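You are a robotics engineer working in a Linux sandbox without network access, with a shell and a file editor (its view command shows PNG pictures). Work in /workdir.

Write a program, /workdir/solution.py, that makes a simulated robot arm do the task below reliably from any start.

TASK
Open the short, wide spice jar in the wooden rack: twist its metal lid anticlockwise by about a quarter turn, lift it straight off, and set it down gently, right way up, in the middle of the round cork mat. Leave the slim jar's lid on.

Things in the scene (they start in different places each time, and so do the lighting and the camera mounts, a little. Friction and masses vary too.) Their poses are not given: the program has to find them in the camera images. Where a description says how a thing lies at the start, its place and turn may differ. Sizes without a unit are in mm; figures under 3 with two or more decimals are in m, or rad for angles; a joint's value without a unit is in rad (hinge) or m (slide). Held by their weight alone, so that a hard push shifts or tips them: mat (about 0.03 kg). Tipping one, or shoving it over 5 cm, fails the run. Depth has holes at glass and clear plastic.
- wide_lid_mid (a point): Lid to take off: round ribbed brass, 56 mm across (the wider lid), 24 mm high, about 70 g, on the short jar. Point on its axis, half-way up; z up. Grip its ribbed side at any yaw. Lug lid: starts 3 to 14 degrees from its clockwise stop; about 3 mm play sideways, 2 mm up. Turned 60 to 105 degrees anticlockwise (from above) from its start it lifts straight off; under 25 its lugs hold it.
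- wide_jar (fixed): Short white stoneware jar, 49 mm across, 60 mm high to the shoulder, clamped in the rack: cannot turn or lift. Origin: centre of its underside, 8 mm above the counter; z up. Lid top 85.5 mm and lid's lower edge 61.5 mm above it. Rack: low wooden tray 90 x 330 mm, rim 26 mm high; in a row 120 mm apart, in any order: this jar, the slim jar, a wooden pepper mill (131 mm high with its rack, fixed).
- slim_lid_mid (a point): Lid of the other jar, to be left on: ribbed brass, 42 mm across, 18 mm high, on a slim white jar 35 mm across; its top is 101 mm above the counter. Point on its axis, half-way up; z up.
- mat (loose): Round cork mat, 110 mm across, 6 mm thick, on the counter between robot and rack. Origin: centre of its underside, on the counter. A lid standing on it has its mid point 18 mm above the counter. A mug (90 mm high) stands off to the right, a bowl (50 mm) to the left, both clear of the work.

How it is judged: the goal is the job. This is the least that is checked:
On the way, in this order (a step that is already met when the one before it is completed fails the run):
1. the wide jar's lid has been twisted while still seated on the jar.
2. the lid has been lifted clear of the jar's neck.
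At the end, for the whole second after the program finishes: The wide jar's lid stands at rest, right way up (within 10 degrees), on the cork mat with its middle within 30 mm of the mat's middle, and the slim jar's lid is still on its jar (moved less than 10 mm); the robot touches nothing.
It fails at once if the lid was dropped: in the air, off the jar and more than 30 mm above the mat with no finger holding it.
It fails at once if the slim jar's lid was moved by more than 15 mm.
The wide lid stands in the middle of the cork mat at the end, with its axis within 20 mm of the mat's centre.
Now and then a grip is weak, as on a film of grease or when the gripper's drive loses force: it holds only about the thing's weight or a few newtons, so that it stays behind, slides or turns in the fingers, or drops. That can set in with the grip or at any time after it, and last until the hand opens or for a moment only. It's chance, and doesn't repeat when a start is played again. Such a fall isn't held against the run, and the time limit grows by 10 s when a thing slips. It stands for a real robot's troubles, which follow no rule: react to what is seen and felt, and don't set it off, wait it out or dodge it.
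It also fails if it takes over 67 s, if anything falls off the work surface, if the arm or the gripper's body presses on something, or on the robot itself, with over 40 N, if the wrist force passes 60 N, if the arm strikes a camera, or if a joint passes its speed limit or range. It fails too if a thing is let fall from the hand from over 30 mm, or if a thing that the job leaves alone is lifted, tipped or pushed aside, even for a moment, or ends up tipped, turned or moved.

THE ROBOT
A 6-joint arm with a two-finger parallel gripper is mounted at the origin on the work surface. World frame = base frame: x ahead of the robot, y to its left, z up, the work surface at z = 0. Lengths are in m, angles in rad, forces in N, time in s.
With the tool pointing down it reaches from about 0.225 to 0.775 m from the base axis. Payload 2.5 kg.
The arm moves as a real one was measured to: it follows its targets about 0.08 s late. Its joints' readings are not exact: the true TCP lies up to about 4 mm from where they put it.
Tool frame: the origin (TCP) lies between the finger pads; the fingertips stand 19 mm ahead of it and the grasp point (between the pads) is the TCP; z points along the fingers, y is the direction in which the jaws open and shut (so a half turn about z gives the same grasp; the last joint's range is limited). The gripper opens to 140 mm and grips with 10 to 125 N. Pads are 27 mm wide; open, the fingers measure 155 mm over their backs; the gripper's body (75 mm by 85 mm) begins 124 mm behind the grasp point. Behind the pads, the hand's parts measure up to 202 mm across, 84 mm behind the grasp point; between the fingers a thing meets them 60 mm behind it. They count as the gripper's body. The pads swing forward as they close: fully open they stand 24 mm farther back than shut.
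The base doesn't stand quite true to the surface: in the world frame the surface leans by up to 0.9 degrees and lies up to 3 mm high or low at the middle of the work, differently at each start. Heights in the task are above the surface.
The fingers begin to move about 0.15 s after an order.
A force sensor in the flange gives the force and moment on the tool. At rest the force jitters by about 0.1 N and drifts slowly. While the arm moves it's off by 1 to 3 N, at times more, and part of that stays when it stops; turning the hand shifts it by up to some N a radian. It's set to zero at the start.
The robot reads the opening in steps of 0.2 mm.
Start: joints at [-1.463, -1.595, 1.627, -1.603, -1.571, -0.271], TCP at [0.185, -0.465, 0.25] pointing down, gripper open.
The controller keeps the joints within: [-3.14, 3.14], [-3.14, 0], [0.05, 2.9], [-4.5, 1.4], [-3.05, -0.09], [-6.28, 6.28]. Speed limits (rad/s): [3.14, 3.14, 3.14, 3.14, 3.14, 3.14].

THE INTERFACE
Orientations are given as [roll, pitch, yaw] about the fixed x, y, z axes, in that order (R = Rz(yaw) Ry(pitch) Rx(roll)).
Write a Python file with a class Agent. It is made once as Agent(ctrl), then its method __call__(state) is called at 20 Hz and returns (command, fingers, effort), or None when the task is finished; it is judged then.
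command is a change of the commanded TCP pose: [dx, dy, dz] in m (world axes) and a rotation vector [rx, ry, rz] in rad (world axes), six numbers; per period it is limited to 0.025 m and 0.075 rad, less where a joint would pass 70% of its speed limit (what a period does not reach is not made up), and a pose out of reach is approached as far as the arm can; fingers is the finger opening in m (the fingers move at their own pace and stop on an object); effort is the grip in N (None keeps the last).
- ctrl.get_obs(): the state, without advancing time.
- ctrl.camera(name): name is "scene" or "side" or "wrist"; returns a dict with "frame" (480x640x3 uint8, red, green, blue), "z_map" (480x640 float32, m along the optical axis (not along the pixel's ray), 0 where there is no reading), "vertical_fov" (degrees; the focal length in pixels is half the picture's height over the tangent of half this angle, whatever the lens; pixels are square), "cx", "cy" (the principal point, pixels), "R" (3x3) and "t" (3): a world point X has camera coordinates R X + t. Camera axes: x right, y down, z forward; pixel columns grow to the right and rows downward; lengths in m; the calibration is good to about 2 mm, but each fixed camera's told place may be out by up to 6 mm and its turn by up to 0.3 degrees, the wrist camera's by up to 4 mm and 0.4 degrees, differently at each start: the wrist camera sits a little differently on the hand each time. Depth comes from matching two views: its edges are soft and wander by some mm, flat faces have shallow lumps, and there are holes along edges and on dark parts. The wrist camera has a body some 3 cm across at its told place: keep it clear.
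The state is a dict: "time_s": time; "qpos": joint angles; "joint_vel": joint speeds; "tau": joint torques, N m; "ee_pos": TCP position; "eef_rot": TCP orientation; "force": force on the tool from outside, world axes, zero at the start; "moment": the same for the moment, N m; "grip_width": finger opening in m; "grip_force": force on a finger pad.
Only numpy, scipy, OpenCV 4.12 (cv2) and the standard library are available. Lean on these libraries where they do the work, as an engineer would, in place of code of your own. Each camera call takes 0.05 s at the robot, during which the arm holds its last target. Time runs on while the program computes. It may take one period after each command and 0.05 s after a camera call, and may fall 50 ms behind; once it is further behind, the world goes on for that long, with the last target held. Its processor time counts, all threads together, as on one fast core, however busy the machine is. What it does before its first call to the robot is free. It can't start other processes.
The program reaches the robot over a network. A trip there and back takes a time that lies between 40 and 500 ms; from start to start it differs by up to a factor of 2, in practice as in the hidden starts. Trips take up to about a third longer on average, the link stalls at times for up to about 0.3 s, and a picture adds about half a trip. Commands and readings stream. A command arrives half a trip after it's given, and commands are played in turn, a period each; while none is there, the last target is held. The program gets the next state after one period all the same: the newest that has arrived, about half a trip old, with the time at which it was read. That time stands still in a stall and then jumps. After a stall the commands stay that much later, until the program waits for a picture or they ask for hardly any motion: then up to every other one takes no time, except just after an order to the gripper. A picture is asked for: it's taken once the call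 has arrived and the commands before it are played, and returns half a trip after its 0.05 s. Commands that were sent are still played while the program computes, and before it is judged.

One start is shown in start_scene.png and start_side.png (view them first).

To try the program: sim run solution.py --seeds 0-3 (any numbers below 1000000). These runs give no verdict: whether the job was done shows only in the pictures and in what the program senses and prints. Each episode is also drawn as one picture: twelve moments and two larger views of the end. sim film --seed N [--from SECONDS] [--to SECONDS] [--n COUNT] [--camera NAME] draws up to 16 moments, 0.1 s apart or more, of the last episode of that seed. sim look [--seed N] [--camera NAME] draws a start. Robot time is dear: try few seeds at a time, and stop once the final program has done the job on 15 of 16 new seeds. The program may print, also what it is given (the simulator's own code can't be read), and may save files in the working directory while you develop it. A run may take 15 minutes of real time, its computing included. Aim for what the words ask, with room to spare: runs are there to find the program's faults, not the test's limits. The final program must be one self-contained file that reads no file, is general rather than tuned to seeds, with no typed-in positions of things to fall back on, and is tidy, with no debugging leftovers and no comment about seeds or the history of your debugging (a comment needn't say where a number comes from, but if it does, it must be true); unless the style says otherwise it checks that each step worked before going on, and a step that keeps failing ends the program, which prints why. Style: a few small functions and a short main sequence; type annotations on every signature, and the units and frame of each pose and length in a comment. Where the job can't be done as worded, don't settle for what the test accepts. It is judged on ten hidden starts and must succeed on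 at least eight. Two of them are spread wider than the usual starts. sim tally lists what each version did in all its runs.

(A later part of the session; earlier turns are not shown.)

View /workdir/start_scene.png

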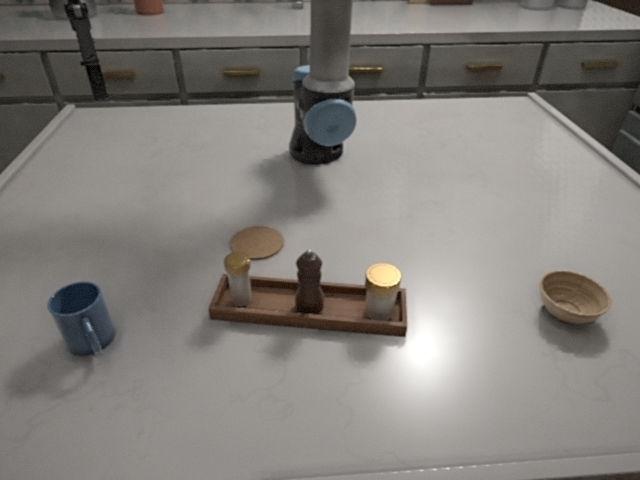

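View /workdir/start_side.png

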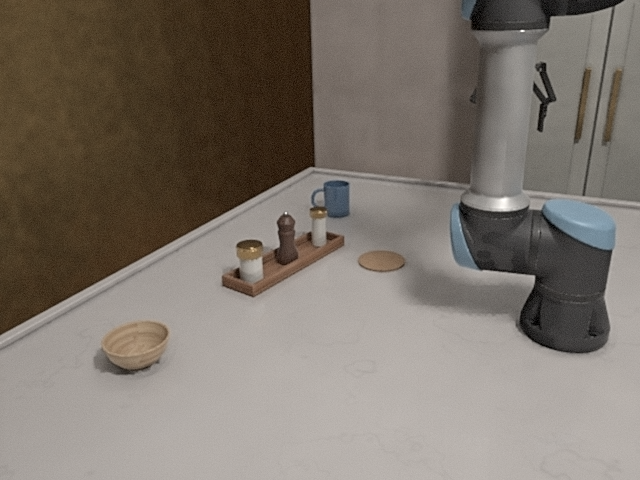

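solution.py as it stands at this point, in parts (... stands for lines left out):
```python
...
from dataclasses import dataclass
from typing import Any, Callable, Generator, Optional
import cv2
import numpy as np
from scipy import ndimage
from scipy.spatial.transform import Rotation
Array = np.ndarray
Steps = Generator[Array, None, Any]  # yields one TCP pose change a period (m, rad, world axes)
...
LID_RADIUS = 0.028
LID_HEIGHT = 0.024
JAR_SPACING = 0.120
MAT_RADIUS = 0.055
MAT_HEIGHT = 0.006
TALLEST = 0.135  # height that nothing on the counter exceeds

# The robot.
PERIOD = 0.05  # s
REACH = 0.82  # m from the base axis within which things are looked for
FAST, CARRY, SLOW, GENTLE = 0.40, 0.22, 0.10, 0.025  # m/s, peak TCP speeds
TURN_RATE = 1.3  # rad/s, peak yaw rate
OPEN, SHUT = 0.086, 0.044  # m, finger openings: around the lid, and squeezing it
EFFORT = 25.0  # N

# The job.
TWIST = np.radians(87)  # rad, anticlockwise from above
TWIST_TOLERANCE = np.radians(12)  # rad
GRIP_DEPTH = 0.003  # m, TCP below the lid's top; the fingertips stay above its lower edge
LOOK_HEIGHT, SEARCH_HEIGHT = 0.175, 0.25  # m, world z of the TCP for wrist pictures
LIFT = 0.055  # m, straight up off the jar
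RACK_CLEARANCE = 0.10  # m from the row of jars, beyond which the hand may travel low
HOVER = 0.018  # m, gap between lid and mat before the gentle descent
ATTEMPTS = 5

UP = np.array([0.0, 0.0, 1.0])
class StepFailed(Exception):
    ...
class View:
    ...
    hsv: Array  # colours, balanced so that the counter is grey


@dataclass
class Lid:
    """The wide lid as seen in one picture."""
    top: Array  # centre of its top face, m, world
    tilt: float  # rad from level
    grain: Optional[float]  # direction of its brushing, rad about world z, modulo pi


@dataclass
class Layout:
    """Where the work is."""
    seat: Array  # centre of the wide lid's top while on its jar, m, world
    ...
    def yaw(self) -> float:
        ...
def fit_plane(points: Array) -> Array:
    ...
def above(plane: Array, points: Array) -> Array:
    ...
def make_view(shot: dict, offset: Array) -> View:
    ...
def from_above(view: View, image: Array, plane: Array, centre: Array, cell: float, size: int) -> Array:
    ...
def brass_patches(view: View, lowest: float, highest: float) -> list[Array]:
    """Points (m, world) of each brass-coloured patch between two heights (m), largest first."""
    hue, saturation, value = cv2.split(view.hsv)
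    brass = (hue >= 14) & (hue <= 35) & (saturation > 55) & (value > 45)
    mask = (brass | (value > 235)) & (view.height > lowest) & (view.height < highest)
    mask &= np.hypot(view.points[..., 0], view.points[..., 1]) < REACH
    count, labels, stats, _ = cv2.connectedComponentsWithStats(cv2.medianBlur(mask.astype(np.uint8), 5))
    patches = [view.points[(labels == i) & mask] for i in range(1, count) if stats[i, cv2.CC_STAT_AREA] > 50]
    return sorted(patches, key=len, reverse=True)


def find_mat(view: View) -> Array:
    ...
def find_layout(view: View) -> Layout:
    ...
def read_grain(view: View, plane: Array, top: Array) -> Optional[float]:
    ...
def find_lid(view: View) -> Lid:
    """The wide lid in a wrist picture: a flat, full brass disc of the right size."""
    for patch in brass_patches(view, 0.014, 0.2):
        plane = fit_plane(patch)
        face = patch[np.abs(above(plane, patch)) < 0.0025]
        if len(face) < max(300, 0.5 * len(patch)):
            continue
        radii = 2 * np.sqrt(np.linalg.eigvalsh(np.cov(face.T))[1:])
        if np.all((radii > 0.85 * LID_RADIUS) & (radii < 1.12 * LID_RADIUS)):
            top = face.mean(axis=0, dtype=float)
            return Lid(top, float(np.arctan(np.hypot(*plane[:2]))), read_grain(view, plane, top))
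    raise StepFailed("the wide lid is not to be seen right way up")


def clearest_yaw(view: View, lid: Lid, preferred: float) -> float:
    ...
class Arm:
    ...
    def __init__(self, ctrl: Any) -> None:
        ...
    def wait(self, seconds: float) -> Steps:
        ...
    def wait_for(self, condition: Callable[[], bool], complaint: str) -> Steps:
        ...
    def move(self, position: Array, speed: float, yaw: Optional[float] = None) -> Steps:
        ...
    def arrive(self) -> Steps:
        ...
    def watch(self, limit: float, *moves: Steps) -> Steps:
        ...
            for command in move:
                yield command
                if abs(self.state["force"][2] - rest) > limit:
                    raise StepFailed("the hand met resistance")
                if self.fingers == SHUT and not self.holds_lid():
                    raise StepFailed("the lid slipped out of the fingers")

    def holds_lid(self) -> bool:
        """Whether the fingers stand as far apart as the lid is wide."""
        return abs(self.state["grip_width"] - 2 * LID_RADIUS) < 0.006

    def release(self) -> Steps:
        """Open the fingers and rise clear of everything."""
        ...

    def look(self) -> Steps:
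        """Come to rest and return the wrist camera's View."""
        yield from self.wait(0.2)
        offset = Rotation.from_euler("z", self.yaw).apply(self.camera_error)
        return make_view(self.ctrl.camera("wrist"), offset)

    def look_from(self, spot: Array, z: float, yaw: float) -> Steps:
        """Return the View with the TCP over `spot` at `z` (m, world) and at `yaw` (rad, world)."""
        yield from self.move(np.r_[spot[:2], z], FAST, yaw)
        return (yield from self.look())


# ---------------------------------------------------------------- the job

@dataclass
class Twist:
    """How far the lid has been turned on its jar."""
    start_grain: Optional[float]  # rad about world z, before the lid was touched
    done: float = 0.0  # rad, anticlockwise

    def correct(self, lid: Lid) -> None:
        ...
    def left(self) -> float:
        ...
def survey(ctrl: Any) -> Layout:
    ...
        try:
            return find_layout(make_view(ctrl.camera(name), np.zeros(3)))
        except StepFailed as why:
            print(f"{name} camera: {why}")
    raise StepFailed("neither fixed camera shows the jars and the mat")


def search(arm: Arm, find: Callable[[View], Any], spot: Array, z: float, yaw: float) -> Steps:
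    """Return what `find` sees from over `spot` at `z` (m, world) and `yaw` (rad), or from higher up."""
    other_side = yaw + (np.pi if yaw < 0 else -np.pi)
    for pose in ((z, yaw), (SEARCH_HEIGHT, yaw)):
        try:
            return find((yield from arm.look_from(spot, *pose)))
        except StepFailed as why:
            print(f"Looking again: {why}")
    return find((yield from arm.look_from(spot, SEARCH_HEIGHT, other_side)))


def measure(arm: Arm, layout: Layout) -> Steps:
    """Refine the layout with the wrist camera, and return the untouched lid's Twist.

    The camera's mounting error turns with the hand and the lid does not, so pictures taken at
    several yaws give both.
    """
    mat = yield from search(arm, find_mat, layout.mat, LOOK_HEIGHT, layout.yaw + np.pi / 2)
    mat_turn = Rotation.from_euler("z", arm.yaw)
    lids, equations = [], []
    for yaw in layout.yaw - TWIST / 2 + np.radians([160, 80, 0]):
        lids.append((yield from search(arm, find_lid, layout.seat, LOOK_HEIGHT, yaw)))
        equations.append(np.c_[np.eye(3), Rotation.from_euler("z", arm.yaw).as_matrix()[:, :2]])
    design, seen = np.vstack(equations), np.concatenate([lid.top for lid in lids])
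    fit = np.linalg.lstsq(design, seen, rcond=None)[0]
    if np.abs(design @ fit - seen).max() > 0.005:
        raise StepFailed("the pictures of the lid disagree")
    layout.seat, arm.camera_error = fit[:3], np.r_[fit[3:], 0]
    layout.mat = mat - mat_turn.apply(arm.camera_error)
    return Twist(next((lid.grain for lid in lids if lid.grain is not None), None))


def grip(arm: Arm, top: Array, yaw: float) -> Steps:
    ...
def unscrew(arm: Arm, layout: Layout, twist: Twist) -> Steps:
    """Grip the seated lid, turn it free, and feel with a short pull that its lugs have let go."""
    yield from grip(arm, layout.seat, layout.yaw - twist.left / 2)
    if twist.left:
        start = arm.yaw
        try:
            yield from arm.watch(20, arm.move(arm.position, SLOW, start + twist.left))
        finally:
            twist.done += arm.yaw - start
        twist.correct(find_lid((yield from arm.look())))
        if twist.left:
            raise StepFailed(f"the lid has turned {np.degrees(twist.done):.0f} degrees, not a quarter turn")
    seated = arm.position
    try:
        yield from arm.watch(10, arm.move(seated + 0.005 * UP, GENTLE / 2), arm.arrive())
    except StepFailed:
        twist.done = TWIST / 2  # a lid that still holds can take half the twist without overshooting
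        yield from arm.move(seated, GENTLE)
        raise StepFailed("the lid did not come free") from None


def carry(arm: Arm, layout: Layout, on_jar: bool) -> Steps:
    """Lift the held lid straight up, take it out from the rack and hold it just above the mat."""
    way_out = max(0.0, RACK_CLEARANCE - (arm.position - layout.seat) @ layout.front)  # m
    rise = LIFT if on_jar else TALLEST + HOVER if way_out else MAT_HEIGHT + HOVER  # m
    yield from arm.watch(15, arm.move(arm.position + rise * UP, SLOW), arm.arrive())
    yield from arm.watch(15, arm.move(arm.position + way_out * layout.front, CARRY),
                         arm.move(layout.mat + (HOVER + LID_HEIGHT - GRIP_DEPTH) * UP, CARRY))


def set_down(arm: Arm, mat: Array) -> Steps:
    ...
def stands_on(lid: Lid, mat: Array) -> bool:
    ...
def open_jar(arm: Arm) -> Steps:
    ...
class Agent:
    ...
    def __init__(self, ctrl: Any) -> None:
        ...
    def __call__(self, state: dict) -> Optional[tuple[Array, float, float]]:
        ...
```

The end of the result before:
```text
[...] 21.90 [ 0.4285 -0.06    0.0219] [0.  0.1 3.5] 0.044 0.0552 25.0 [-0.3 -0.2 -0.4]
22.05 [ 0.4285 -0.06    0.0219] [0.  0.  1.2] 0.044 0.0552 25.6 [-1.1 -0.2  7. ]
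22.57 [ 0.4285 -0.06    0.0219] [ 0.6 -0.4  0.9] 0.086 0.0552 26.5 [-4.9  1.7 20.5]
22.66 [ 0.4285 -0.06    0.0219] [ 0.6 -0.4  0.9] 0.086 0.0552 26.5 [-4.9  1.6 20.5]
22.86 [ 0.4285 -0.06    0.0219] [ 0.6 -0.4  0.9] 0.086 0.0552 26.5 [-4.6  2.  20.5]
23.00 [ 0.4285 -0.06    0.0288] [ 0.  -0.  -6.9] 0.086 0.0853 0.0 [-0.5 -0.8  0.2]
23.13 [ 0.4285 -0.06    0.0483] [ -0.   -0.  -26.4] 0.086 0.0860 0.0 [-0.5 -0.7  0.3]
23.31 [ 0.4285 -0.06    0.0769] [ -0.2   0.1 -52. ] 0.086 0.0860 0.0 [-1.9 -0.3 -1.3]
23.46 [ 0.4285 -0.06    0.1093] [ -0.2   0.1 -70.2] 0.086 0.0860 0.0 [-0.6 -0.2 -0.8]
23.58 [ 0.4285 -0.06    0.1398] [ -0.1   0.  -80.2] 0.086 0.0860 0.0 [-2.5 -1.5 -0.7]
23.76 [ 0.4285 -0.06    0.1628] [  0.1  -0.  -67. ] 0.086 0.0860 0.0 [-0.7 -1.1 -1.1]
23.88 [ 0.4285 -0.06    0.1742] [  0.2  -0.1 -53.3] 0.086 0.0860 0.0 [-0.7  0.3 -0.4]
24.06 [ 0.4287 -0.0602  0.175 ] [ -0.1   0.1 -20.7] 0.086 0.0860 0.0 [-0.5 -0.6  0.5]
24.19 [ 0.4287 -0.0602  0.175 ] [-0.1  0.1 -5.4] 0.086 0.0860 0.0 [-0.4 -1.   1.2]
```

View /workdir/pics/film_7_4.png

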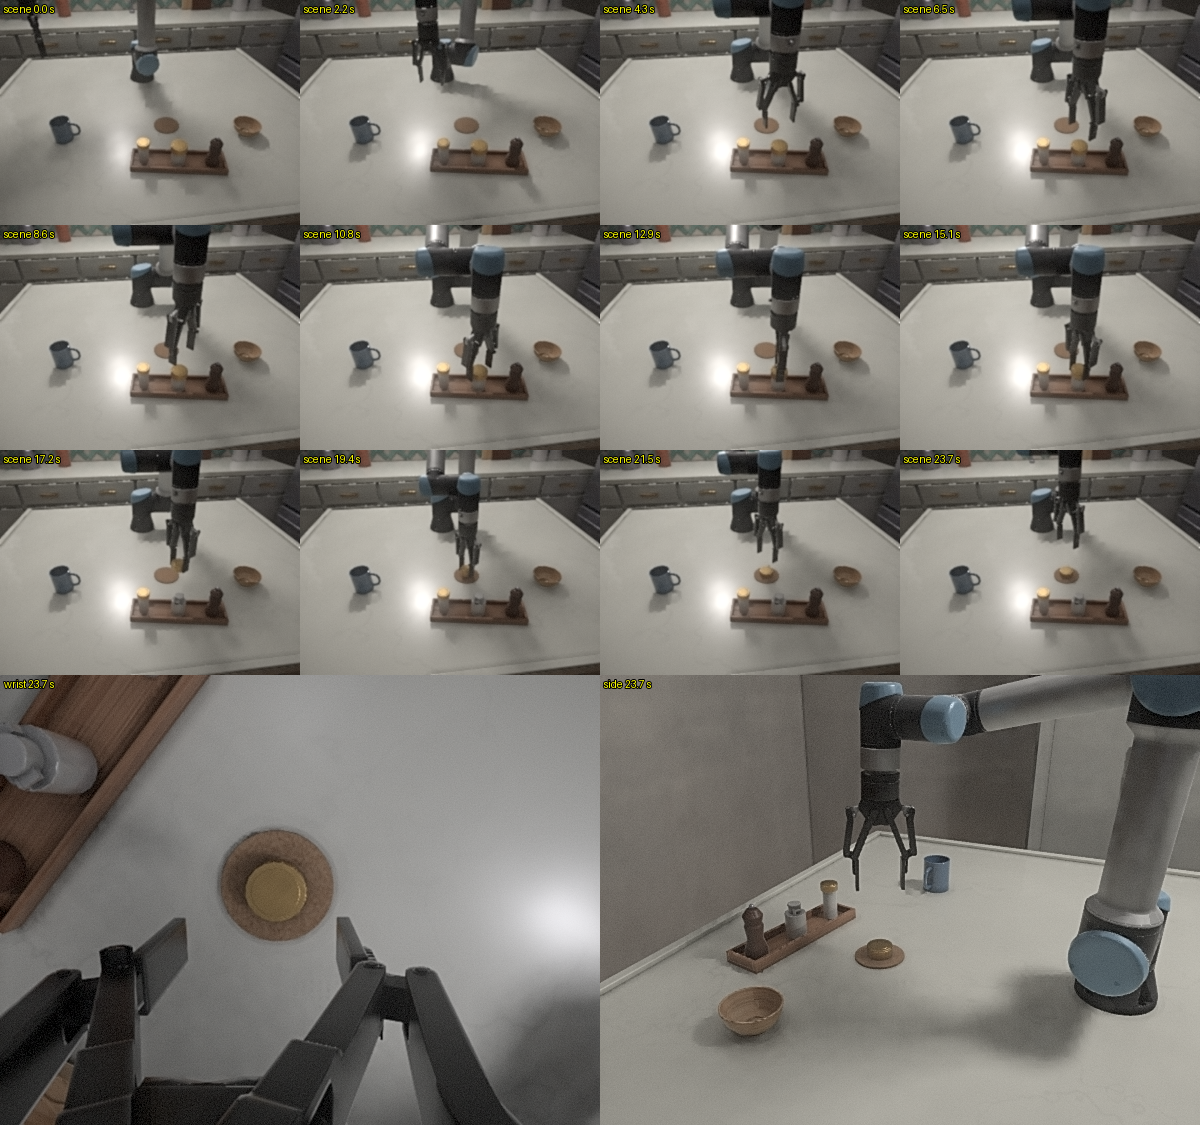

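```bash
cd /workdir; python3 - <<'E'
s=open('solution.py').read()
def R(a,b):
    global s
    assert s.count(a)==1,a
    s=s.replace(a,b)
R("EFFORT = 25.0  # N","EFFORT = 18.0  # N, light enough to slide on a stuck lid before the wrist is overloaded")
R("TURN_RATE = 1.3","CREEP = 0.0007  # m/s, while feeling for contact\nTURN_RATE = 1.3")
R("GRIP_DEPTH = 0.003","GRIP_DEPTH = 0.002")
R("    tilt: float  # rad from level\n","    gap: float  # m, height of its lowest edge\n    tilt: float  # rad from level\n")
R("""            return Lid(top, float(np.arctan(np.hypot(*plane[:2]))), read_grain(view, plane, top))
""","""            tilt = float(np.arctan(np.linalg.norm(plane[:2] - view.counter[:2])))
            gap = above(view.counter, top) - LID_HEIGHT * np.cos(tilt) - LID_RADIUS * np.sin(tilt)
            return Lid(top, gap, tilt, read_grain(view, plane, top))
""")
R("""    def holds_lid(self)""",'''    def touch_down(self, depth: float) -> Steps:
        """Creep down until the load is felt to be borne from below, by `depth` (m) at most."""
        rest = self.state["force"][2]
        for _ in range(round(depth / (CREEP * PERIOD))):
            yield from self.move(self.position - CREEP * PERIOD * UP, GENTLE)
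            if self.state["force"][2] - rest > 1.2:
                return

    def holds_lid(self)''')
a=s.index("def carry(");b=s.index("class Agent")
s=s[:a]+'''def lift(arm: Arm, rise: float, speed: float) -> Steps:
    """Raise the held lid straight up by `rise` (m) at `speed` (m/s); put it back if it catches."""
    start = arm.position
    try:
        yield from arm.watch(10, arm.move(start + rise * UP, speed), arm.arrive())
    except StepFailed:
        if arm.holds_lid():
            yield from arm.move(start, GENTLE)
        raise


def carry(arm: Arm, layout: Layout, on_jar: bool) -> Steps:
    """Lift the held lid straight up, take it out from the rack and hold it just above the mat."""
    way_out = max(0.0, RACK_CLEARANCE - (arm.position - layout.seat) @ layout.front)  # m
    in_the_way = TALLEST if way_out else MAT_HEIGHT  # m, what a fallen lid has to pass over
    yield from lift(arm, LIFT if on_jar else in_the_way + HOVER, SLOW)
    yield from arm.watch(np.inf, arm.move(arm.position + way_out * layout.front, CARRY),
                         arm.move(layout.mat + (HOVER + LID_HEIGHT - GRIP_DEPTH) * UP, CARRY))


def set_down(arm: Arm, mat: Array) -> Steps:
    """Lower the held lid until it rests at `mat`, the centre of the mat's top (m, world)."""
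    near = 0.001  # m, the last stretch, which is done by feel
    for _ in range(4):
        lid = find_lid((yield from arm.look()))
        gap = lid.gap - MAT_HEIGHT  # m
        if gap < near:
            return
        shift = np.r_[mat[:2] - lid.top[:2], near - gap]  # m, world
        yield from arm.watch(10, arm.move(arm.position + shift, GENTLE), arm.arrive(),
                             arm.touch_down(2 * near))
    raise StepFailed("the lid does not come down onto the mat")


def inspect(arm: Arm, layout: Layout) -> Steps:
    """Let go and see where the lid has ended up; return a View from right above it, and the Lid."""
    last_held = np.array(arm.state["ee_pos"])  # m, world
    yield from arm.release()
    view, lid = yield from search(arm, find_lid, last_held, arm.yaw)
    if np.linalg.norm((lid.top - arm.position)[:2]) > 0.04:
        view, lid = yield from search(arm, find_lid, lid.top, arm.yaw)
    if np.linalg.norm((lid.top - layout.mat)[:2]) < MAT_RADIUS:
        layout.mat = find_mat(view)
    return view, lid


def stands_on(lid: Lid, mat: Array) -> bool:
    """Whether the lid stands level at `mat`, the centre of the mat's top (m, world)."""
    return bool(np.linalg.norm((lid.top - mat)[:2]) < 0.010 and abs(lid.gap - MAT_HEIGHT) < 0.003
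                and lid.tilt < np.radians(5))


def open_jar(arm: Arm) -> Steps:
    """The main sequence. Every attempt ends with a look at the lid, and the next starts from there."""
    layout = survey(arm.ctrl)
    twist = yield from measure(arm, layout)
    fallen = None  # if the lid lies off the jar: its top (m, world) and a yaw (rad, world) to grip it at
    for _ in range(ATTEMPTS):
        try:
            yield from (grip(arm, *fallen) if fallen else unscrew(arm, layout, twist))
            yield from carry(arm, layout, on_jar=not fallen)
            yield from set_down(arm, layout.mat)
        except StepFailed as why:
            print(f"Recovering: {why}")
        view, lid = yield from inspect(arm, layout)
        if stands_on(lid, layout.mat):
            return
        if np.linalg.norm(lid.top - layout.seat) < 0.006:
            fallen = None
            twist.correct(lid)
        else:
            fallen = lid.top, clearest_yaw(view, lid, arm.yaw)
    raise StepFailed(f"the lid is not on the mat after {ATTEMPTS} attempts")


'''+s[b:]
a=s.index("    seated = arm.position");b=s.index("def lift(")
s=s[:a]+'''    try:
        yield from lift(arm, 0.005, GENTLE / 2)
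    except StepFailed:
        twist.done = TWIST / 2  # a lid that still holds can take half the twist without overshooting
        raise StepFailed("the lid did not come free") from None


'''+s[b:]
a=s.index("def search(");b=s.index("def measure(")
s=s[:a]+'''def search(arm: Arm, find: Callable[[View], Any], spot: Array, yaw: float) -> Steps:
    """Return a View from over `spot` (m, world) at `yaw` (rad, world), and what `find` sees in it.

    If it sees nothing, look from higher up, then from the other side.
    """
    other_side = yaw + (np.pi if yaw < 0 else -np.pi)
    for z, turn in ((LOOK_HEIGHT, yaw), (SEARCH_HEIGHT, yaw), (SEARCH_HEIGHT, other_side)):
        yield from arm.move(np.r_[spot[:2], z], FAST, turn)
        try:
            view = yield from arm.look()
            return view, find(view)
        except StepFailed as why:
            complaint = str(why)
            print(f"wrist camera: {complaint}")
    raise StepFailed(complaint)


'''+s[b:]
a=s.index("\n    def look_from(");b=s.index("\n\n# ---------------------------------------------------------------- the job")
s=s[:a]+s[b:]
R("mat = yield from search(arm, find_mat, layout.mat, LOOK_HEIGHT, layout","_, mat = yield from search(arm, find_mat, layout.mat, layout")
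R("        lids.append((yield from search(arm, find_lid, layout.seat, LOOK_HEIGHT, yaw)))\n","        _, lid = yield from search(arm, find_lid, layout.seat, yaw)\n        lids.append(lid)\n")
open('solution.py','w').write(s)
E
cat > inj.py <<'E'
S={'on':False,'over':False}
def inject(a,r):
    l=G.get('l')
    if l is None or S['over']: return r
    if a.fingers==OPEN:
        if S['on']: S['over']=True
        return r
    d=a.position-l.seat
    if MODE in('twist','blind'):
        if l.yaw-.5<a.yaw<l.yaw+.75: S['on']=True; return r[0],.0605,r[2]
        return r
    if (MODE=='up' and d[2]>VAL) or (MODE=='out' and d@l.front>VAL): S['on']=True;S['n']=S.get('n',0)+1
    if 0<S.get('n',0)<5: return r[0],.060,r[2]
    return r
if MODE=='blind':
    def read_grain(*a): return None
E
mk(){ (cat solution.py wrap.py; echo "MODE='$1';VAL=$2"; cat inj.py) > dev_$1.py; echo "=== $1 $2"; sim run dev_$1.py --seeds $3 | grep -v Layout; }
mk twist 0 6; mk blind 0 7; mk up 0.02 8; mk out 0.002 9; mk out 0.09 10
```

```text
=== twist 0
seed 6: ran (35.67 s, 0.21 s of it while the program computed)
  peaks (forces smoothed over 0.04 s; joint_speed as a share of its limit): {'wrist_N': 17.05, 'joint_speed': 0.41}
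  printed:
     t4.5 lid [ 0.6234 -0.033   0.0976] tilt 0.5 grain None rel [-16.5  -0.5 -77.4] Fz -0.3 gf 0
     t6.9 lid [ 0.6208 -0.0352  0.0975] tilt 0.3 grain None rel [-19.1  -2.7 -77.5] Fz -0.3 gf 0
     t9.2 lid [ 0.618  -0.0327  0.0976] tilt 0.2 grain None rel [-21.9  -0.2 -77.4] Fz 0.1 gf 0
     t14.3 lid [ 0.62   -0.0329  0.0976] tilt 0.4 grain None rel [-0.9 -0.5  1.8] Fz 2.0 gf 18
    Recovering: the lid did not come free
     t17.3 lid [ 0.6204 -0.0326  0.0975] tilt 0.4 grain None rel [  0.2  -0.3 -77.5] Fz -0.1 gf 0
     err mm [206.6 273.7  62.4]
     t22.7 lid [ 0.6203 -0.0322  0.0976] tilt 0.4 grain None rel [-0.7  0.1  1.8] Fz 2.8 gf 18
     t28.5 lid [ 0.4139 -0.3057  0.0528] tilt 0.5 grain 159 rel [0.1 0.5 1.8] Fz -0.5 gf 18
     t32.0 lid [ 0.4138 -0.3063  0.0355] tilt 0.4 grain 159 rel [0.1 0.6 1.8] Fz 2.6 gf 18
     t34.1 lid [ 0.4129 -0.3071  0.0351] tilt 0.6 grain None rel [  -0.9   -0.2 -139.9] Fz 0.8 gf 0
     err mm [-3.1 -1.1  0.2]
    Done: the lid stands in the middle of the mat.
      data/r_094207.pkl
seed 6 drawn, picture: /workdir/pics/film_8_6.png
1 run
=== blind 0
seed 7: ran (37.43 s, 0.11 s of it while the program computed)
  peaks (forces smoothed over 0.04 s; joint_speed as a share of its limit): {'wrist_N': 15.06, 'joint_speed': 0.41}
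  printed:
     t6.0 lid [ 0.7119 -0.0404  0.0974] tilt 0.5 grain None rel [-11.   -1.4 -77.6] Fz 0.4 gf 0
     t8.4 lid [ 0.7112 -0.0423  0.0974] tilt 0.4 grain None rel [-11.7  -3.3 -77.6] Fz -0.4 gf 0
     t10.8 lid [ 0.7094 -0.042   0.0973] tilt 0.2 grain None rel [-13.5  -3.1 -77.7] Fz -0.2 gf 0
     t16.0 lid [ 0.7114 -0.0407  0.0974] tilt 0.3 grain None rel [0.7 0.3 1.8] Fz 2.2 gf 18
    Recovering: the lid did not come free
     t18.9 lid [ 0.7108 -0.0409  0.0972] tilt 0.5 grain None rel [  0.9  -0.1 -77.8] Fz 0.1 gf 0
     err mm [ 192.3 -241.    62.6]
     t24.4 lid [ 0.7118 -0.0412  0.0973] tilt 0.4 grain None rel [ 1.1 -0.1  1.7] Fz 1.9 gf 19
     t30.0 lid [0.5187 0.1998 0.0523] tilt 0.6 grain None rel [ 0.3 -0.3  1.8] Fz -0.9 gf 18
     t33.7 lid [0.5185 0.2004 0.0352] tilt 0.4 grain None rel [0.2 0.  1.8] Fz 3.1 gf 19
     t35.9 lid [0.5187 0.2005 0.0348] tilt 0.3 grain None rel [   0.4    0.1 -140.2] Fz -0.2 gf 0
     err mm [-1.3 -1.5  0.2]
    Done: the lid stands in the middle of the mat.
      data/r_567916.pkl
seed 7 drawn, picture: /workdir/pics/film_9_7.png
1 run
=== up 0.02
seed 8: ran (35.86 s, 0.29 s of it while the program computed)
  peaks (forces smoothed over 0.04 s; joint_speed as a share of its limit): {'wrist_N': 5.32, 'joint_speed': 0.41}
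  printed:
     t5.2 lid [0.6688 0.1698 0.0932] tilt 0.4 grain 108 rel [-14.4   2.4 -81.8] Fz -0.0 gf 0
     t7.6 lid [0.6686 0.1677 0.0933] tilt 0.5 grain 109 rel [-14.6   0.4 -81.7] Fz -0.3 gf 0
     t10.0 lid [0.6672 0.1674 0.0933] tilt 0.2 grain 108 rel [-16.    0.1 -81.7] Fz -0.1 gf 0
     t15.2 lid [0.6678 0.1691 0.0933] tilt 0.9 grain 15 rel [-0.   0.3  1.7] Fz 2.5 gf 18
    Recovering: the lid slipped out of the fingers
     t18.6 lid [0.6744 0.1682 0.0953] tilt 18.7 grain 19 rel [  6.6  -0.5 -79.7] Fz -0.4 gf 0
     err mm [197.7 264.6  65.1]
     t28.1 lid [ 0.474  -0.0962  0.0444] tilt 10.2 grain None rel [-2.6  0.2 -1.7] Fz -0.6 gf 20
     t31.9 lid [ 0.4767 -0.0964  0.0345] tilt 9.6 grain 25 rel [-2.6  0.2 -1.6] Fz 1.4 gf 20
     t34.3 lid [ 0.4754 -0.0943  0.0304] tilt 0.5 grain None rel [  -3.9    2.2 -144.6] Fz -0.5 gf 0
     err mm [-0.6  1.7  0.3]
    Done: the lid stands in the middle of the mat.
      data/r_791197.pkl
seed 8 drawn, picture: /workdir/pics/film_10_8.png
1 run
=== out 0.002
seed 9: ran (24.71 s, 0.15 s of it while the program computed)
  peaks (forces smoothed over 0.04 s; joint_speed as a share of its limit): {'wrist_N': 4.06, 'joint_speed': 0.41}
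  printed:
     t4.9 lid [ 0.617  -0.0154  0.0892] tilt 0.1 grain None rel [-10.4  -2.4 -85.8] Fz -0.3 gf 0
     t7.2 lid [ 0.6135 -0.0184  0.0893] tilt 0.4 grain 133 rel [-13.9  -5.4 -85.7] Fz -0.7 gf 0
     t9.4 lid [ 0.6105 -0.0153  0.0894] tilt 0.3 grain 132 rel [-17.   -2.3 -85.6] Fz -0.5 gf 0
     t14.1 lid [ 0.614  -0.0136  0.0905] tilt 0.8 grain 40 rel [0.1 1.2 2.8] Fz 3.3 gf 18
    Recovering: the lid slipped out of the fingers
    wrist camera: the wide lid is not to be seen right way up
    wrist camera: the wide lid is not to be seen right way up
    wrist camera: the wide lid is not to be seen right way up
    Giving up: the wide lid is not to be seen right way up.
      data/r_709040.pkl
seed 9 drawn, picture: /workdir/pics/film_11_9.png
1 run
=== out 0.09
seed 10: ran (31.1 s, 0.17 s of it while the program computed)
  peaks (forces smoothed over 0.04 s; joint_speed as a share of its limit): {'wrist_N': 3.86, 'joint_speed': 0.41}
  printed:
     t4.8 lid [0.6531 0.117  0.0915] tilt 0.4 grain 120 rel [-17.1   0.1 -83.4] Fz -0.5 gf 0
     t7.1 lid [0.6558 0.1156 0.0915] tilt 0.3 grain 120 rel [-14.3  -1.3 -83.5] Fz -0.2 gf 0
     t9.4 lid [0.6552 0.1126 0.0916] tilt 0.2 grain 120 rel [-14.9  -4.4 -83.4] Fz 0.1 gf 0
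     t14.3 lid [0.6541 0.115  0.0919] tilt 0.7 grain 27 rel [0.2 0.3 2.1] Fz 2.7 gf 18
    Recovering: the lid slipped out of the fingers
     t19.1 lid [0.5438 0.0978 0.0226] tilt 0.7 grain 34 rel [  -6.8  -33.1 -152.4] Fz -0.0 gf 0
     err mm [132.2  -7.8  -6.6]
     t25.0 lid [0.4116 0.1062 0.0429] tilt 0.7 grain 34 rel [ 0.1  0.6 -2.2] Fz -0.6 gf 26
     t27.5 lid [0.4115 0.1058 0.0304] tilt 0.6 grain 34 rel [ 0.1  0.9 -2.2] Fz 3.0 gf 27
     t29.6 lid [0.4109 0.1051 0.0296] tilt 0.7 grain 34 rel [  -0.5    0.1 -145.5] Fz -0.3 gf 0
     err mm [-1.1 -0.9  0.5]
    Done: the lid stands in the middle of the mat.
      data/r_511474.pkl
seed 10 drawn, picture: /workdir/pics/film_12_10.png
1 run
```

```bash
cd /workdir; cat > v4.py <<'E'
import pickle,sys,cv2,numpy as np
I=[]
for a in sys.argv[1:]:
    k,ix=a.split(':');log,pics=pickle.load(open(f'data/r_{k}.pkl','rb'))
    I+=[pics[int(i)][1]['frame'][...,::-1] for i in ix.split(',')]
while len(I)%3:I.append(I[0]*0)
cv2.imwrite('o.png',np.vstack([np.hstack(I[i:i+3]) for i in range(0,len(I),3)]))
E
python3 v4.py 709040:-3,-2,-1 791197:6,7,8 094207:2,3,5 511474:6,7,8
python3 - <<'E'
import pickle,numpy as np
np.set_printoptions(precision=4,suppress=True,linewidth=200)
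log,pics=pickle.load(open('/workdir/data/r_511474.pkl','rb'))
for st,p,y,w in log[::3]:
  if 20<st['time_s']<25: print('%.2f'%st['time_s'],p,np.round((st['ee_pos']-p)*1e3,1),w,'%.4f'%st['grip_width'],round(st['grip_force'],1),st['force'].round(1))
E
```

View /workdir/o.png

```text
20.10 [0.5438 0.0978 0.1335] [ 0.1  0.  27.3] 0.086 0.0860 0.0 [-0.2 -0.4 -0.4]
20.25 [0.5438 0.0978 0.1198] [ 0.  -0.  31.3] 0.086 0.0860 0.0 [-0.5 -0.6  0.7]
20.42 [0.5438 0.0978 0.1052] [ 0.   0.  32.9] 0.086 0.0860 0.0 [-0.7 -0.2  0.3]
20.59 [0.5438 0.0978 0.0904] [ 0.  0. 32.] 0.086 0.0860 0.0 [-0.6 -1.   0.5]
20.73 [0.5438 0.0978 0.0758] [ 0.  0. 33.] 0.086 0.0860 0.0 [ 0.3 -1.2 -0.7]
20.89 [0.5438 0.0978 0.0621] [ 0.   0.  31.1] 0.086 0.0860 0.0 [-0.7 -1.5  0.1]
21.01 [0.5438 0.0978 0.0496] [ 0.   0.  32.1] 0.086 0.0860 0.0 [-0.2 -0.6  0.1]
21.19 [0.5438 0.0978 0.039 ] [ 0.   0.  25.6] 0.086 0.0860 0.0 [-0.5 -1.2  0.2]
21.34 [0.5438 0.0978 0.0305] [-0.  -0.  21.4] 0.086 0.0860 0.0 [-0.3 -0.5  0.7]
21.48 [0.5438 0.0978 0.0245] [-0.  -0.  17.6] 0.086 0.0860 0.0 [ 0.4 -0.3 -0.4]
21.64 [0.5438 0.0978 0.0212] [-0.  -0.  10.8] 0.086 0.0860 0.0 [-1.2 -0.4  0.4]
21.77 [0.5438 0.0978 0.0206] [-0.   0.   5.8] 0.086 0.0860 0.0 [-0.1 -0.7 -0.7]
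21.93 [0.5438 0.0978 0.0206] [-0.1  0.   1.4] 0.086 0.0860 0.0 [-0.5 -1.  -0.6]
22.08 [0.5438 0.0978 0.0206] [-0.  0. -0.] 0.044 0.0860 0.0 [-0.4 -1.  -0. ]
22.24 [0.5438 0.0978 0.0206] [-0. -0. -0.] 0.044 0.0860 0.0 [-0.5 -0.9  0.1]
22.39 [0.5438 0.0978 0.0206] [0. 0. 0.] 0.044 0.0860 0.0 [-0.4 -1.1  0.1]
22.49 [0.5438 0.0978 0.0206] [-0.  0.  0.] 0.044 0.0658 0.0 [-0.3 -0.9  0. ]
22.69 [0.5438 0.0978 0.0206] [ 0.2 -0.   0.2] 0.044 0.0552 18.3 [ 0.  -1.2  2. ]
22.84 [0.5438 0.0978 0.028 ] [ 0.2 -0.  -7.2] 0.044 0.0552 18.3 [-0.  -1.1  2. ]
22.98 [0.5438 0.0978 0.0411] [  0.2  -0.  -20.3] 0.044 0.0552 18.2 [ 0.6 -0.9  1.4]
23.12 [0.5438 0.0978 0.0446] [ -0.3   0.  -19.9] 0.044 0.0552 18.1 [-0.3 -0.8 -0.8]
23.28 [0.5438 0.0978 0.0446] [-0.   0.  -6.6] 0.044 0.0552 18.1 [-0.2 -1.3 -0.3]
23.43 [0.5438 0.0978 0.0446] [ 0.2  0.  -0.2] 0.044 0.0552 18.1 [-0.2 -0.8 -0.5]
23.59 [0.5402 0.098  0.0446] [ 3.6 -0.2 -0. ] 0.044 0.0552 18.1 [-0.1 -0.6 -0.8]
23.73 [0.5224 0.099  0.0447] [21.3 -1.3 -0.1] 0.044 0.0552 18.1 [-0.2 -1.  -0.9]
23.88 [0.4939 0.1007 0.0448] [45.9 -2.8 -0.3] 0.044 0.0552 18.1 [ 0.9 -0.7 -1. ]
23.99 [0.4614 0.1026 0.0449] [66.9 -4.  -0.4] 0.044 0.0557 8.5 [-0.8 -0.9 -0.9]
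24.19 [0.4329 0.1043 0.0451] [66.6 -4.  -0.4] 0.044 0.0545 26.3 [ 0.6 -0.1 -1.2]
24.32 [0.4151 0.1054 0.0451] [55.9 -3.3 -0.3] 0.044 0.0545 26.4 [ 0.2 -2.2 -0. ]
24.45 [0.4115 0.1056 0.0452] [33.9 -2.  -0.1] 0.044 0.0545 26.4 [-1.  -0.5  0.2]
24.63 [0.4115 0.1056 0.0452] [ 7.1 -0.4 -0. ] 0.044 0.0545 26.4 [-0.7  0.2 -0.3]
```

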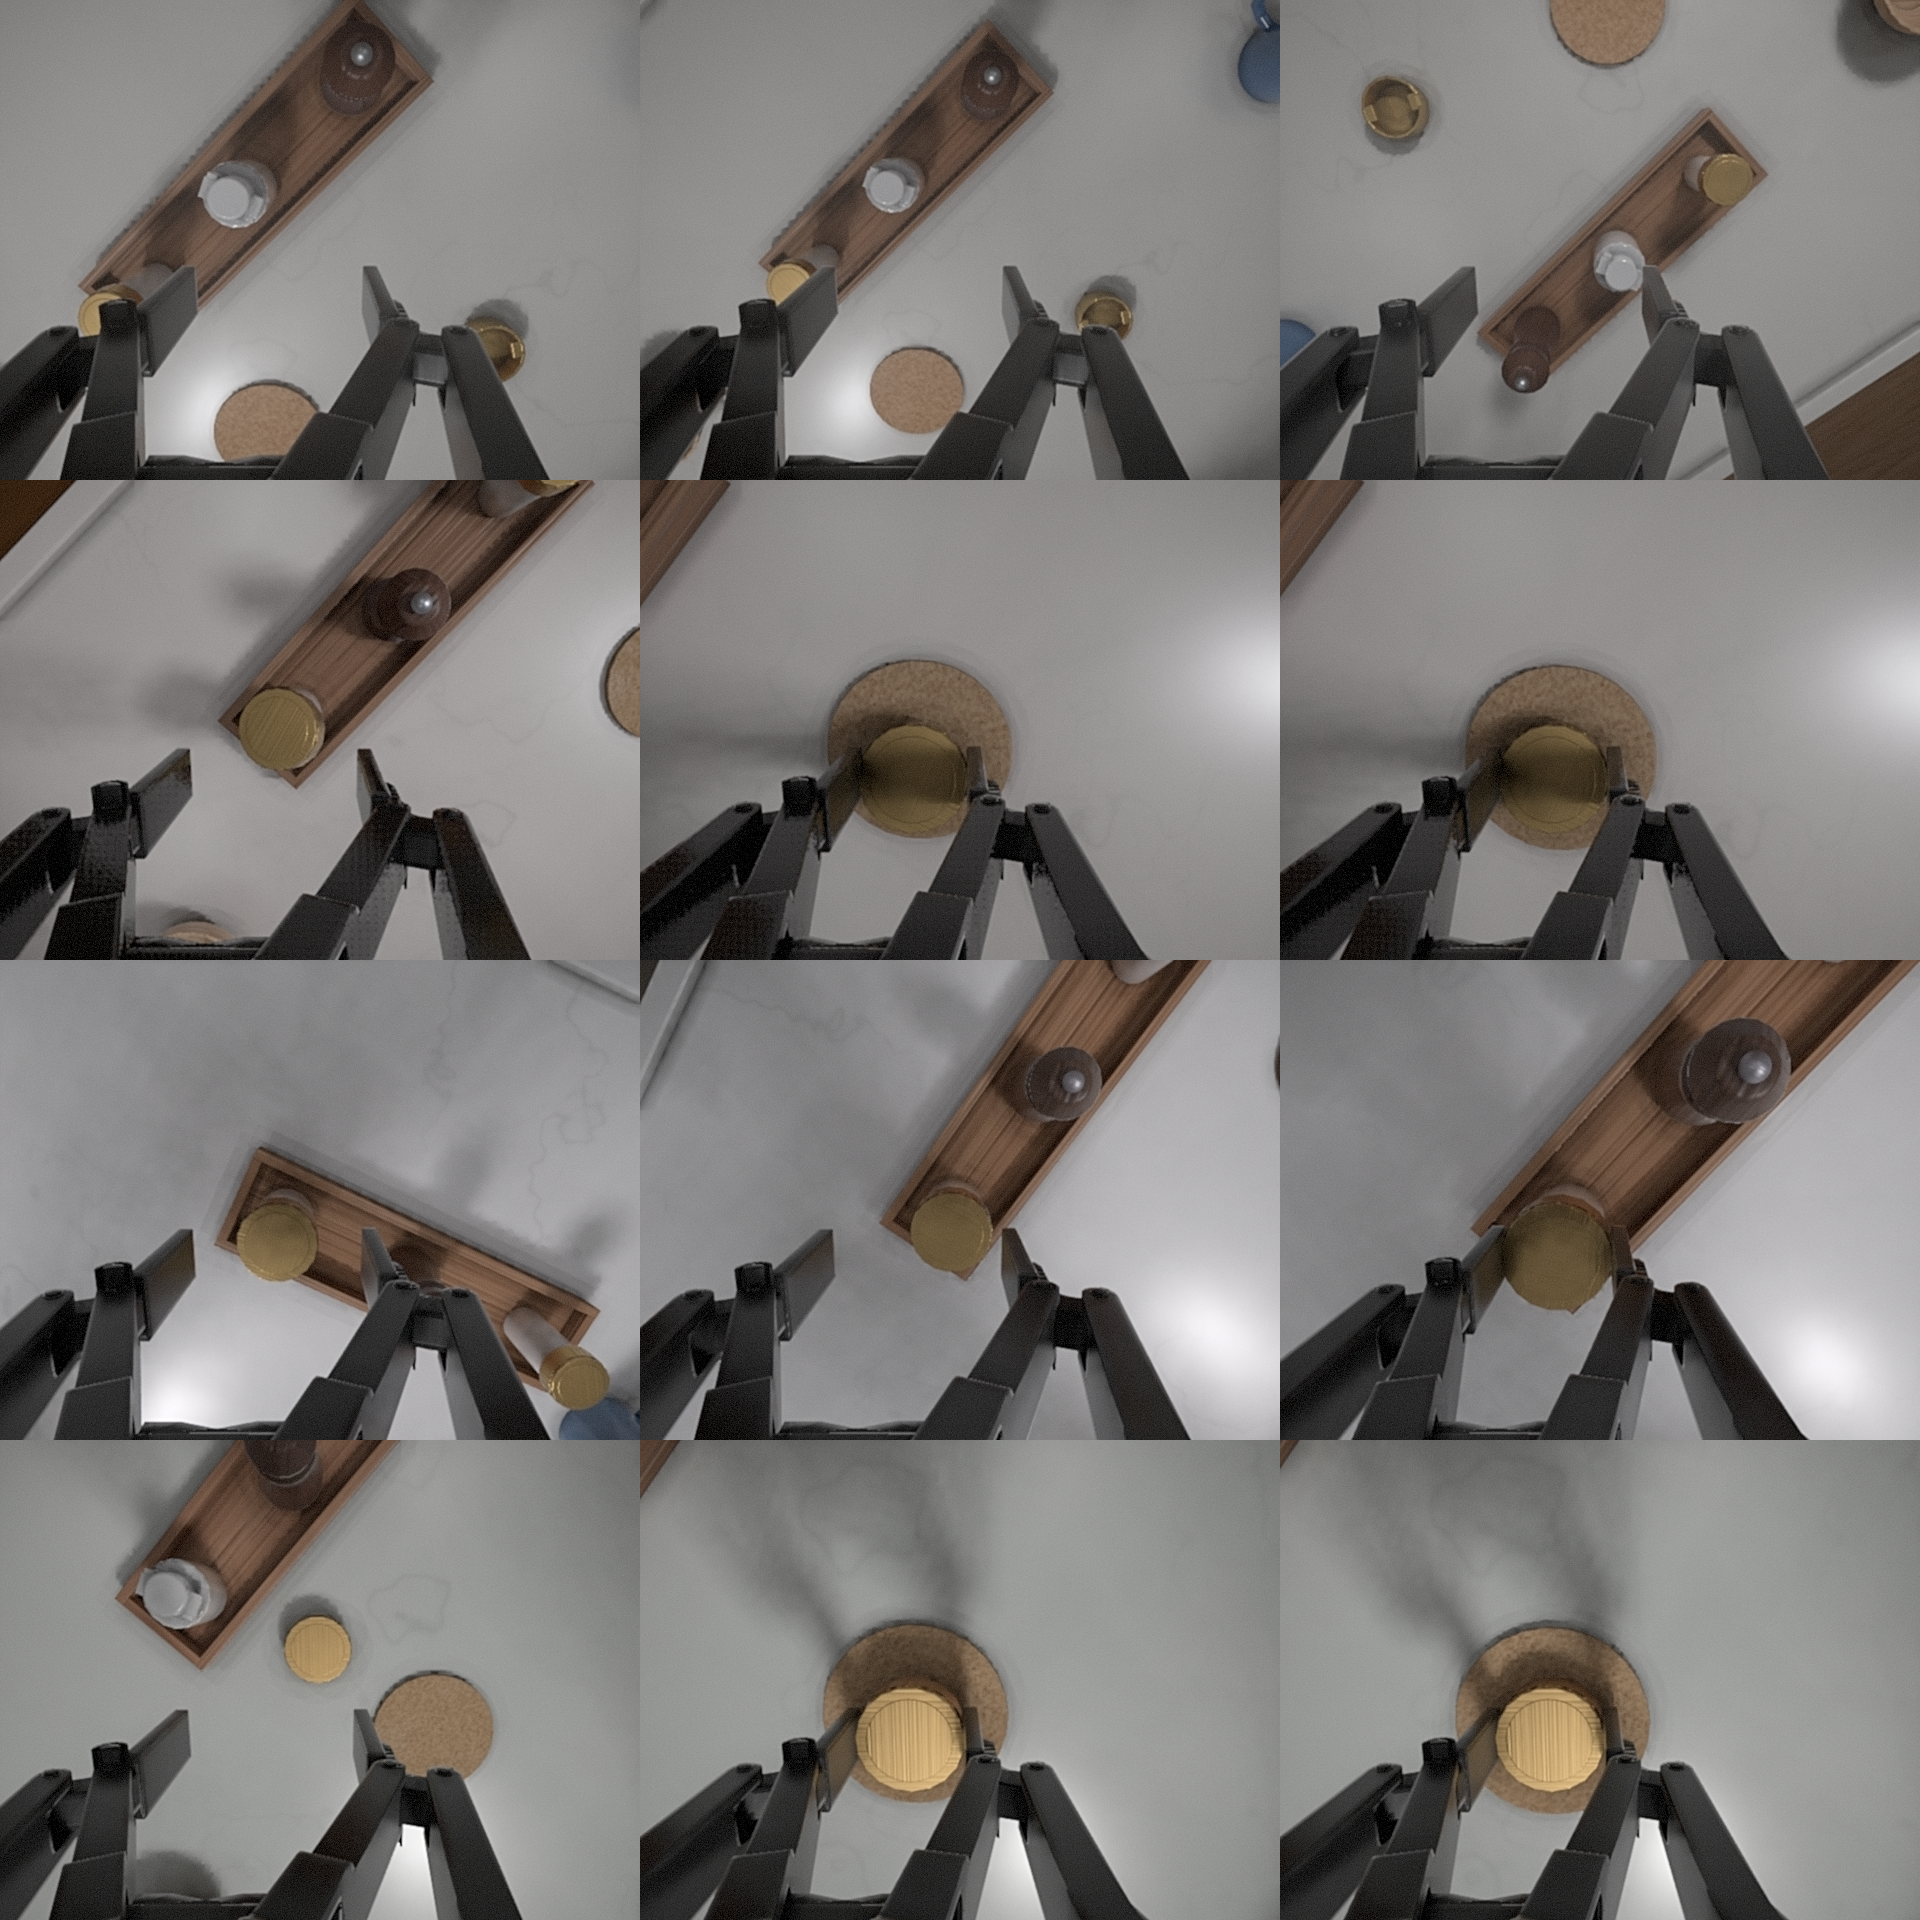

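```bash
cd /workdir; python3 - <<'E'
s=open('solution.py').read()
def R(a,b):
    global s
    assert s.count(a)==1,a
    s=s.replace(a,b)
R("(value > 45)","(value > 25)")
R("def carry(arm: Arm, layout: Layout, on_jar: bool)","def carry(arm: Arm, layout: Layout)")
R("    way_out = max(0.0,","    on_jar = np.linalg.norm(arm.position - layout.seat) < LID_RADIUS\n    way_out = max(0.0,")
R("carry(arm, layout, on_jar=not fallen)","carry(arm, layout)")
open('solution.py','w').write(s)
E
cat > t3.py <<'E'
import pickle,glob
from solution import *
np.set_printoptions(precision=2,suppress=True,linewidth=200)
mm=cv2.minMaxLoc;M=[]
def spy(a): r=mm(a);M.append(round(r[1],2));return r
cv2.minMaxLoc=spy
for fn in sorted(glob.glob('data/r_*')):
  log,pics=pickle.load(open(fn,'rb'));M.clear()
  v=make_view(pics[0][1],np.zeros(3));P=[len(p) for p in brass_patches(v,.068,.115)];find_mat(v)
  for i in (1,-1):
    try: find_mat(make_view(pics[i][1],np.zeros(3)))
    except StepFailed: pass
  W=[];O=[0];Hs=[];Fr=[]
  for n,c,s in pics[2:]:
    v=make_view(c,np.zeros(3))
    for p in brass_patches(v,.014,.2):
      pl=fit_plane(p);f=p[abs(above(pl,p))<.0025]
      if len(f)<max(300,.5*len(p)):continue
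      r=2*np.sqrt(np.linalg.eigvalsh(np.cov(f.T))[1:])/LID_RADIUS
      if r.min()>.85 and r.max()<1.12:
        W+=list(r);Fr.append(len(f)/len(p));Hs.append(np.percentile(v.hsv[np.linalg.norm(v.points-f.mean(0),axis=2)<.024],5,axis=0))
      else:O.append(r.min())
  print(fn[7:13],P,M,'r %.2f-%.2f other %.2f frac %.2f'%(min(W),max(W),max(O),min(Fr)),np.min(Hs,0))
E
python3 t3.py
```

```text
094207 [751, 546] [0.82, 0.93, 0.66] r 0.90-1.02 other 0.67 frac 0.72 [ 18. 105.  60.]
403486 [883, 487] [0.91, 0.93, 0.66] r 0.89-1.02 other 0.69 frac 0.70 [19.   72.   97.05]
511474 [844, 480] [0.93, 0.92, 0.67] r 0.89-1.00 other 0.67 frac 0.72 [ 17.  97. 141.]
567916 [1161, 661] [0.93, 0.93, 0.65] r 0.91-0.99 other 0.00 frac 0.75 [19. 99. 65.]
661817 [972, 510] [0.93, 0.93, 0.65] r 0.91-1.01 other 0.69 frac 0.79 [17. 98. 62.]
709040 [831, 456] [0.72, 0.95, 0.33] r 0.91-1.00 other 0.80 frac 0.72 [ 19.  92. 109.]
765903 [826, 424] [0.62, 0.95, 0.66] r 0.89-1.00 other 0.67 frac 0.73 [19. 94. 99.]
766592 [1071, 496] [0.76, 0.96, 0.66] r 0.90-0.98 other 0.42 frac 0.78 [ 18. 105.  51.]
791197 [865, 516] [0.93, 0.93, 0.64] r 0.91-0.98 other 0.68 frac 0.73 [19. 98. 43.]
```

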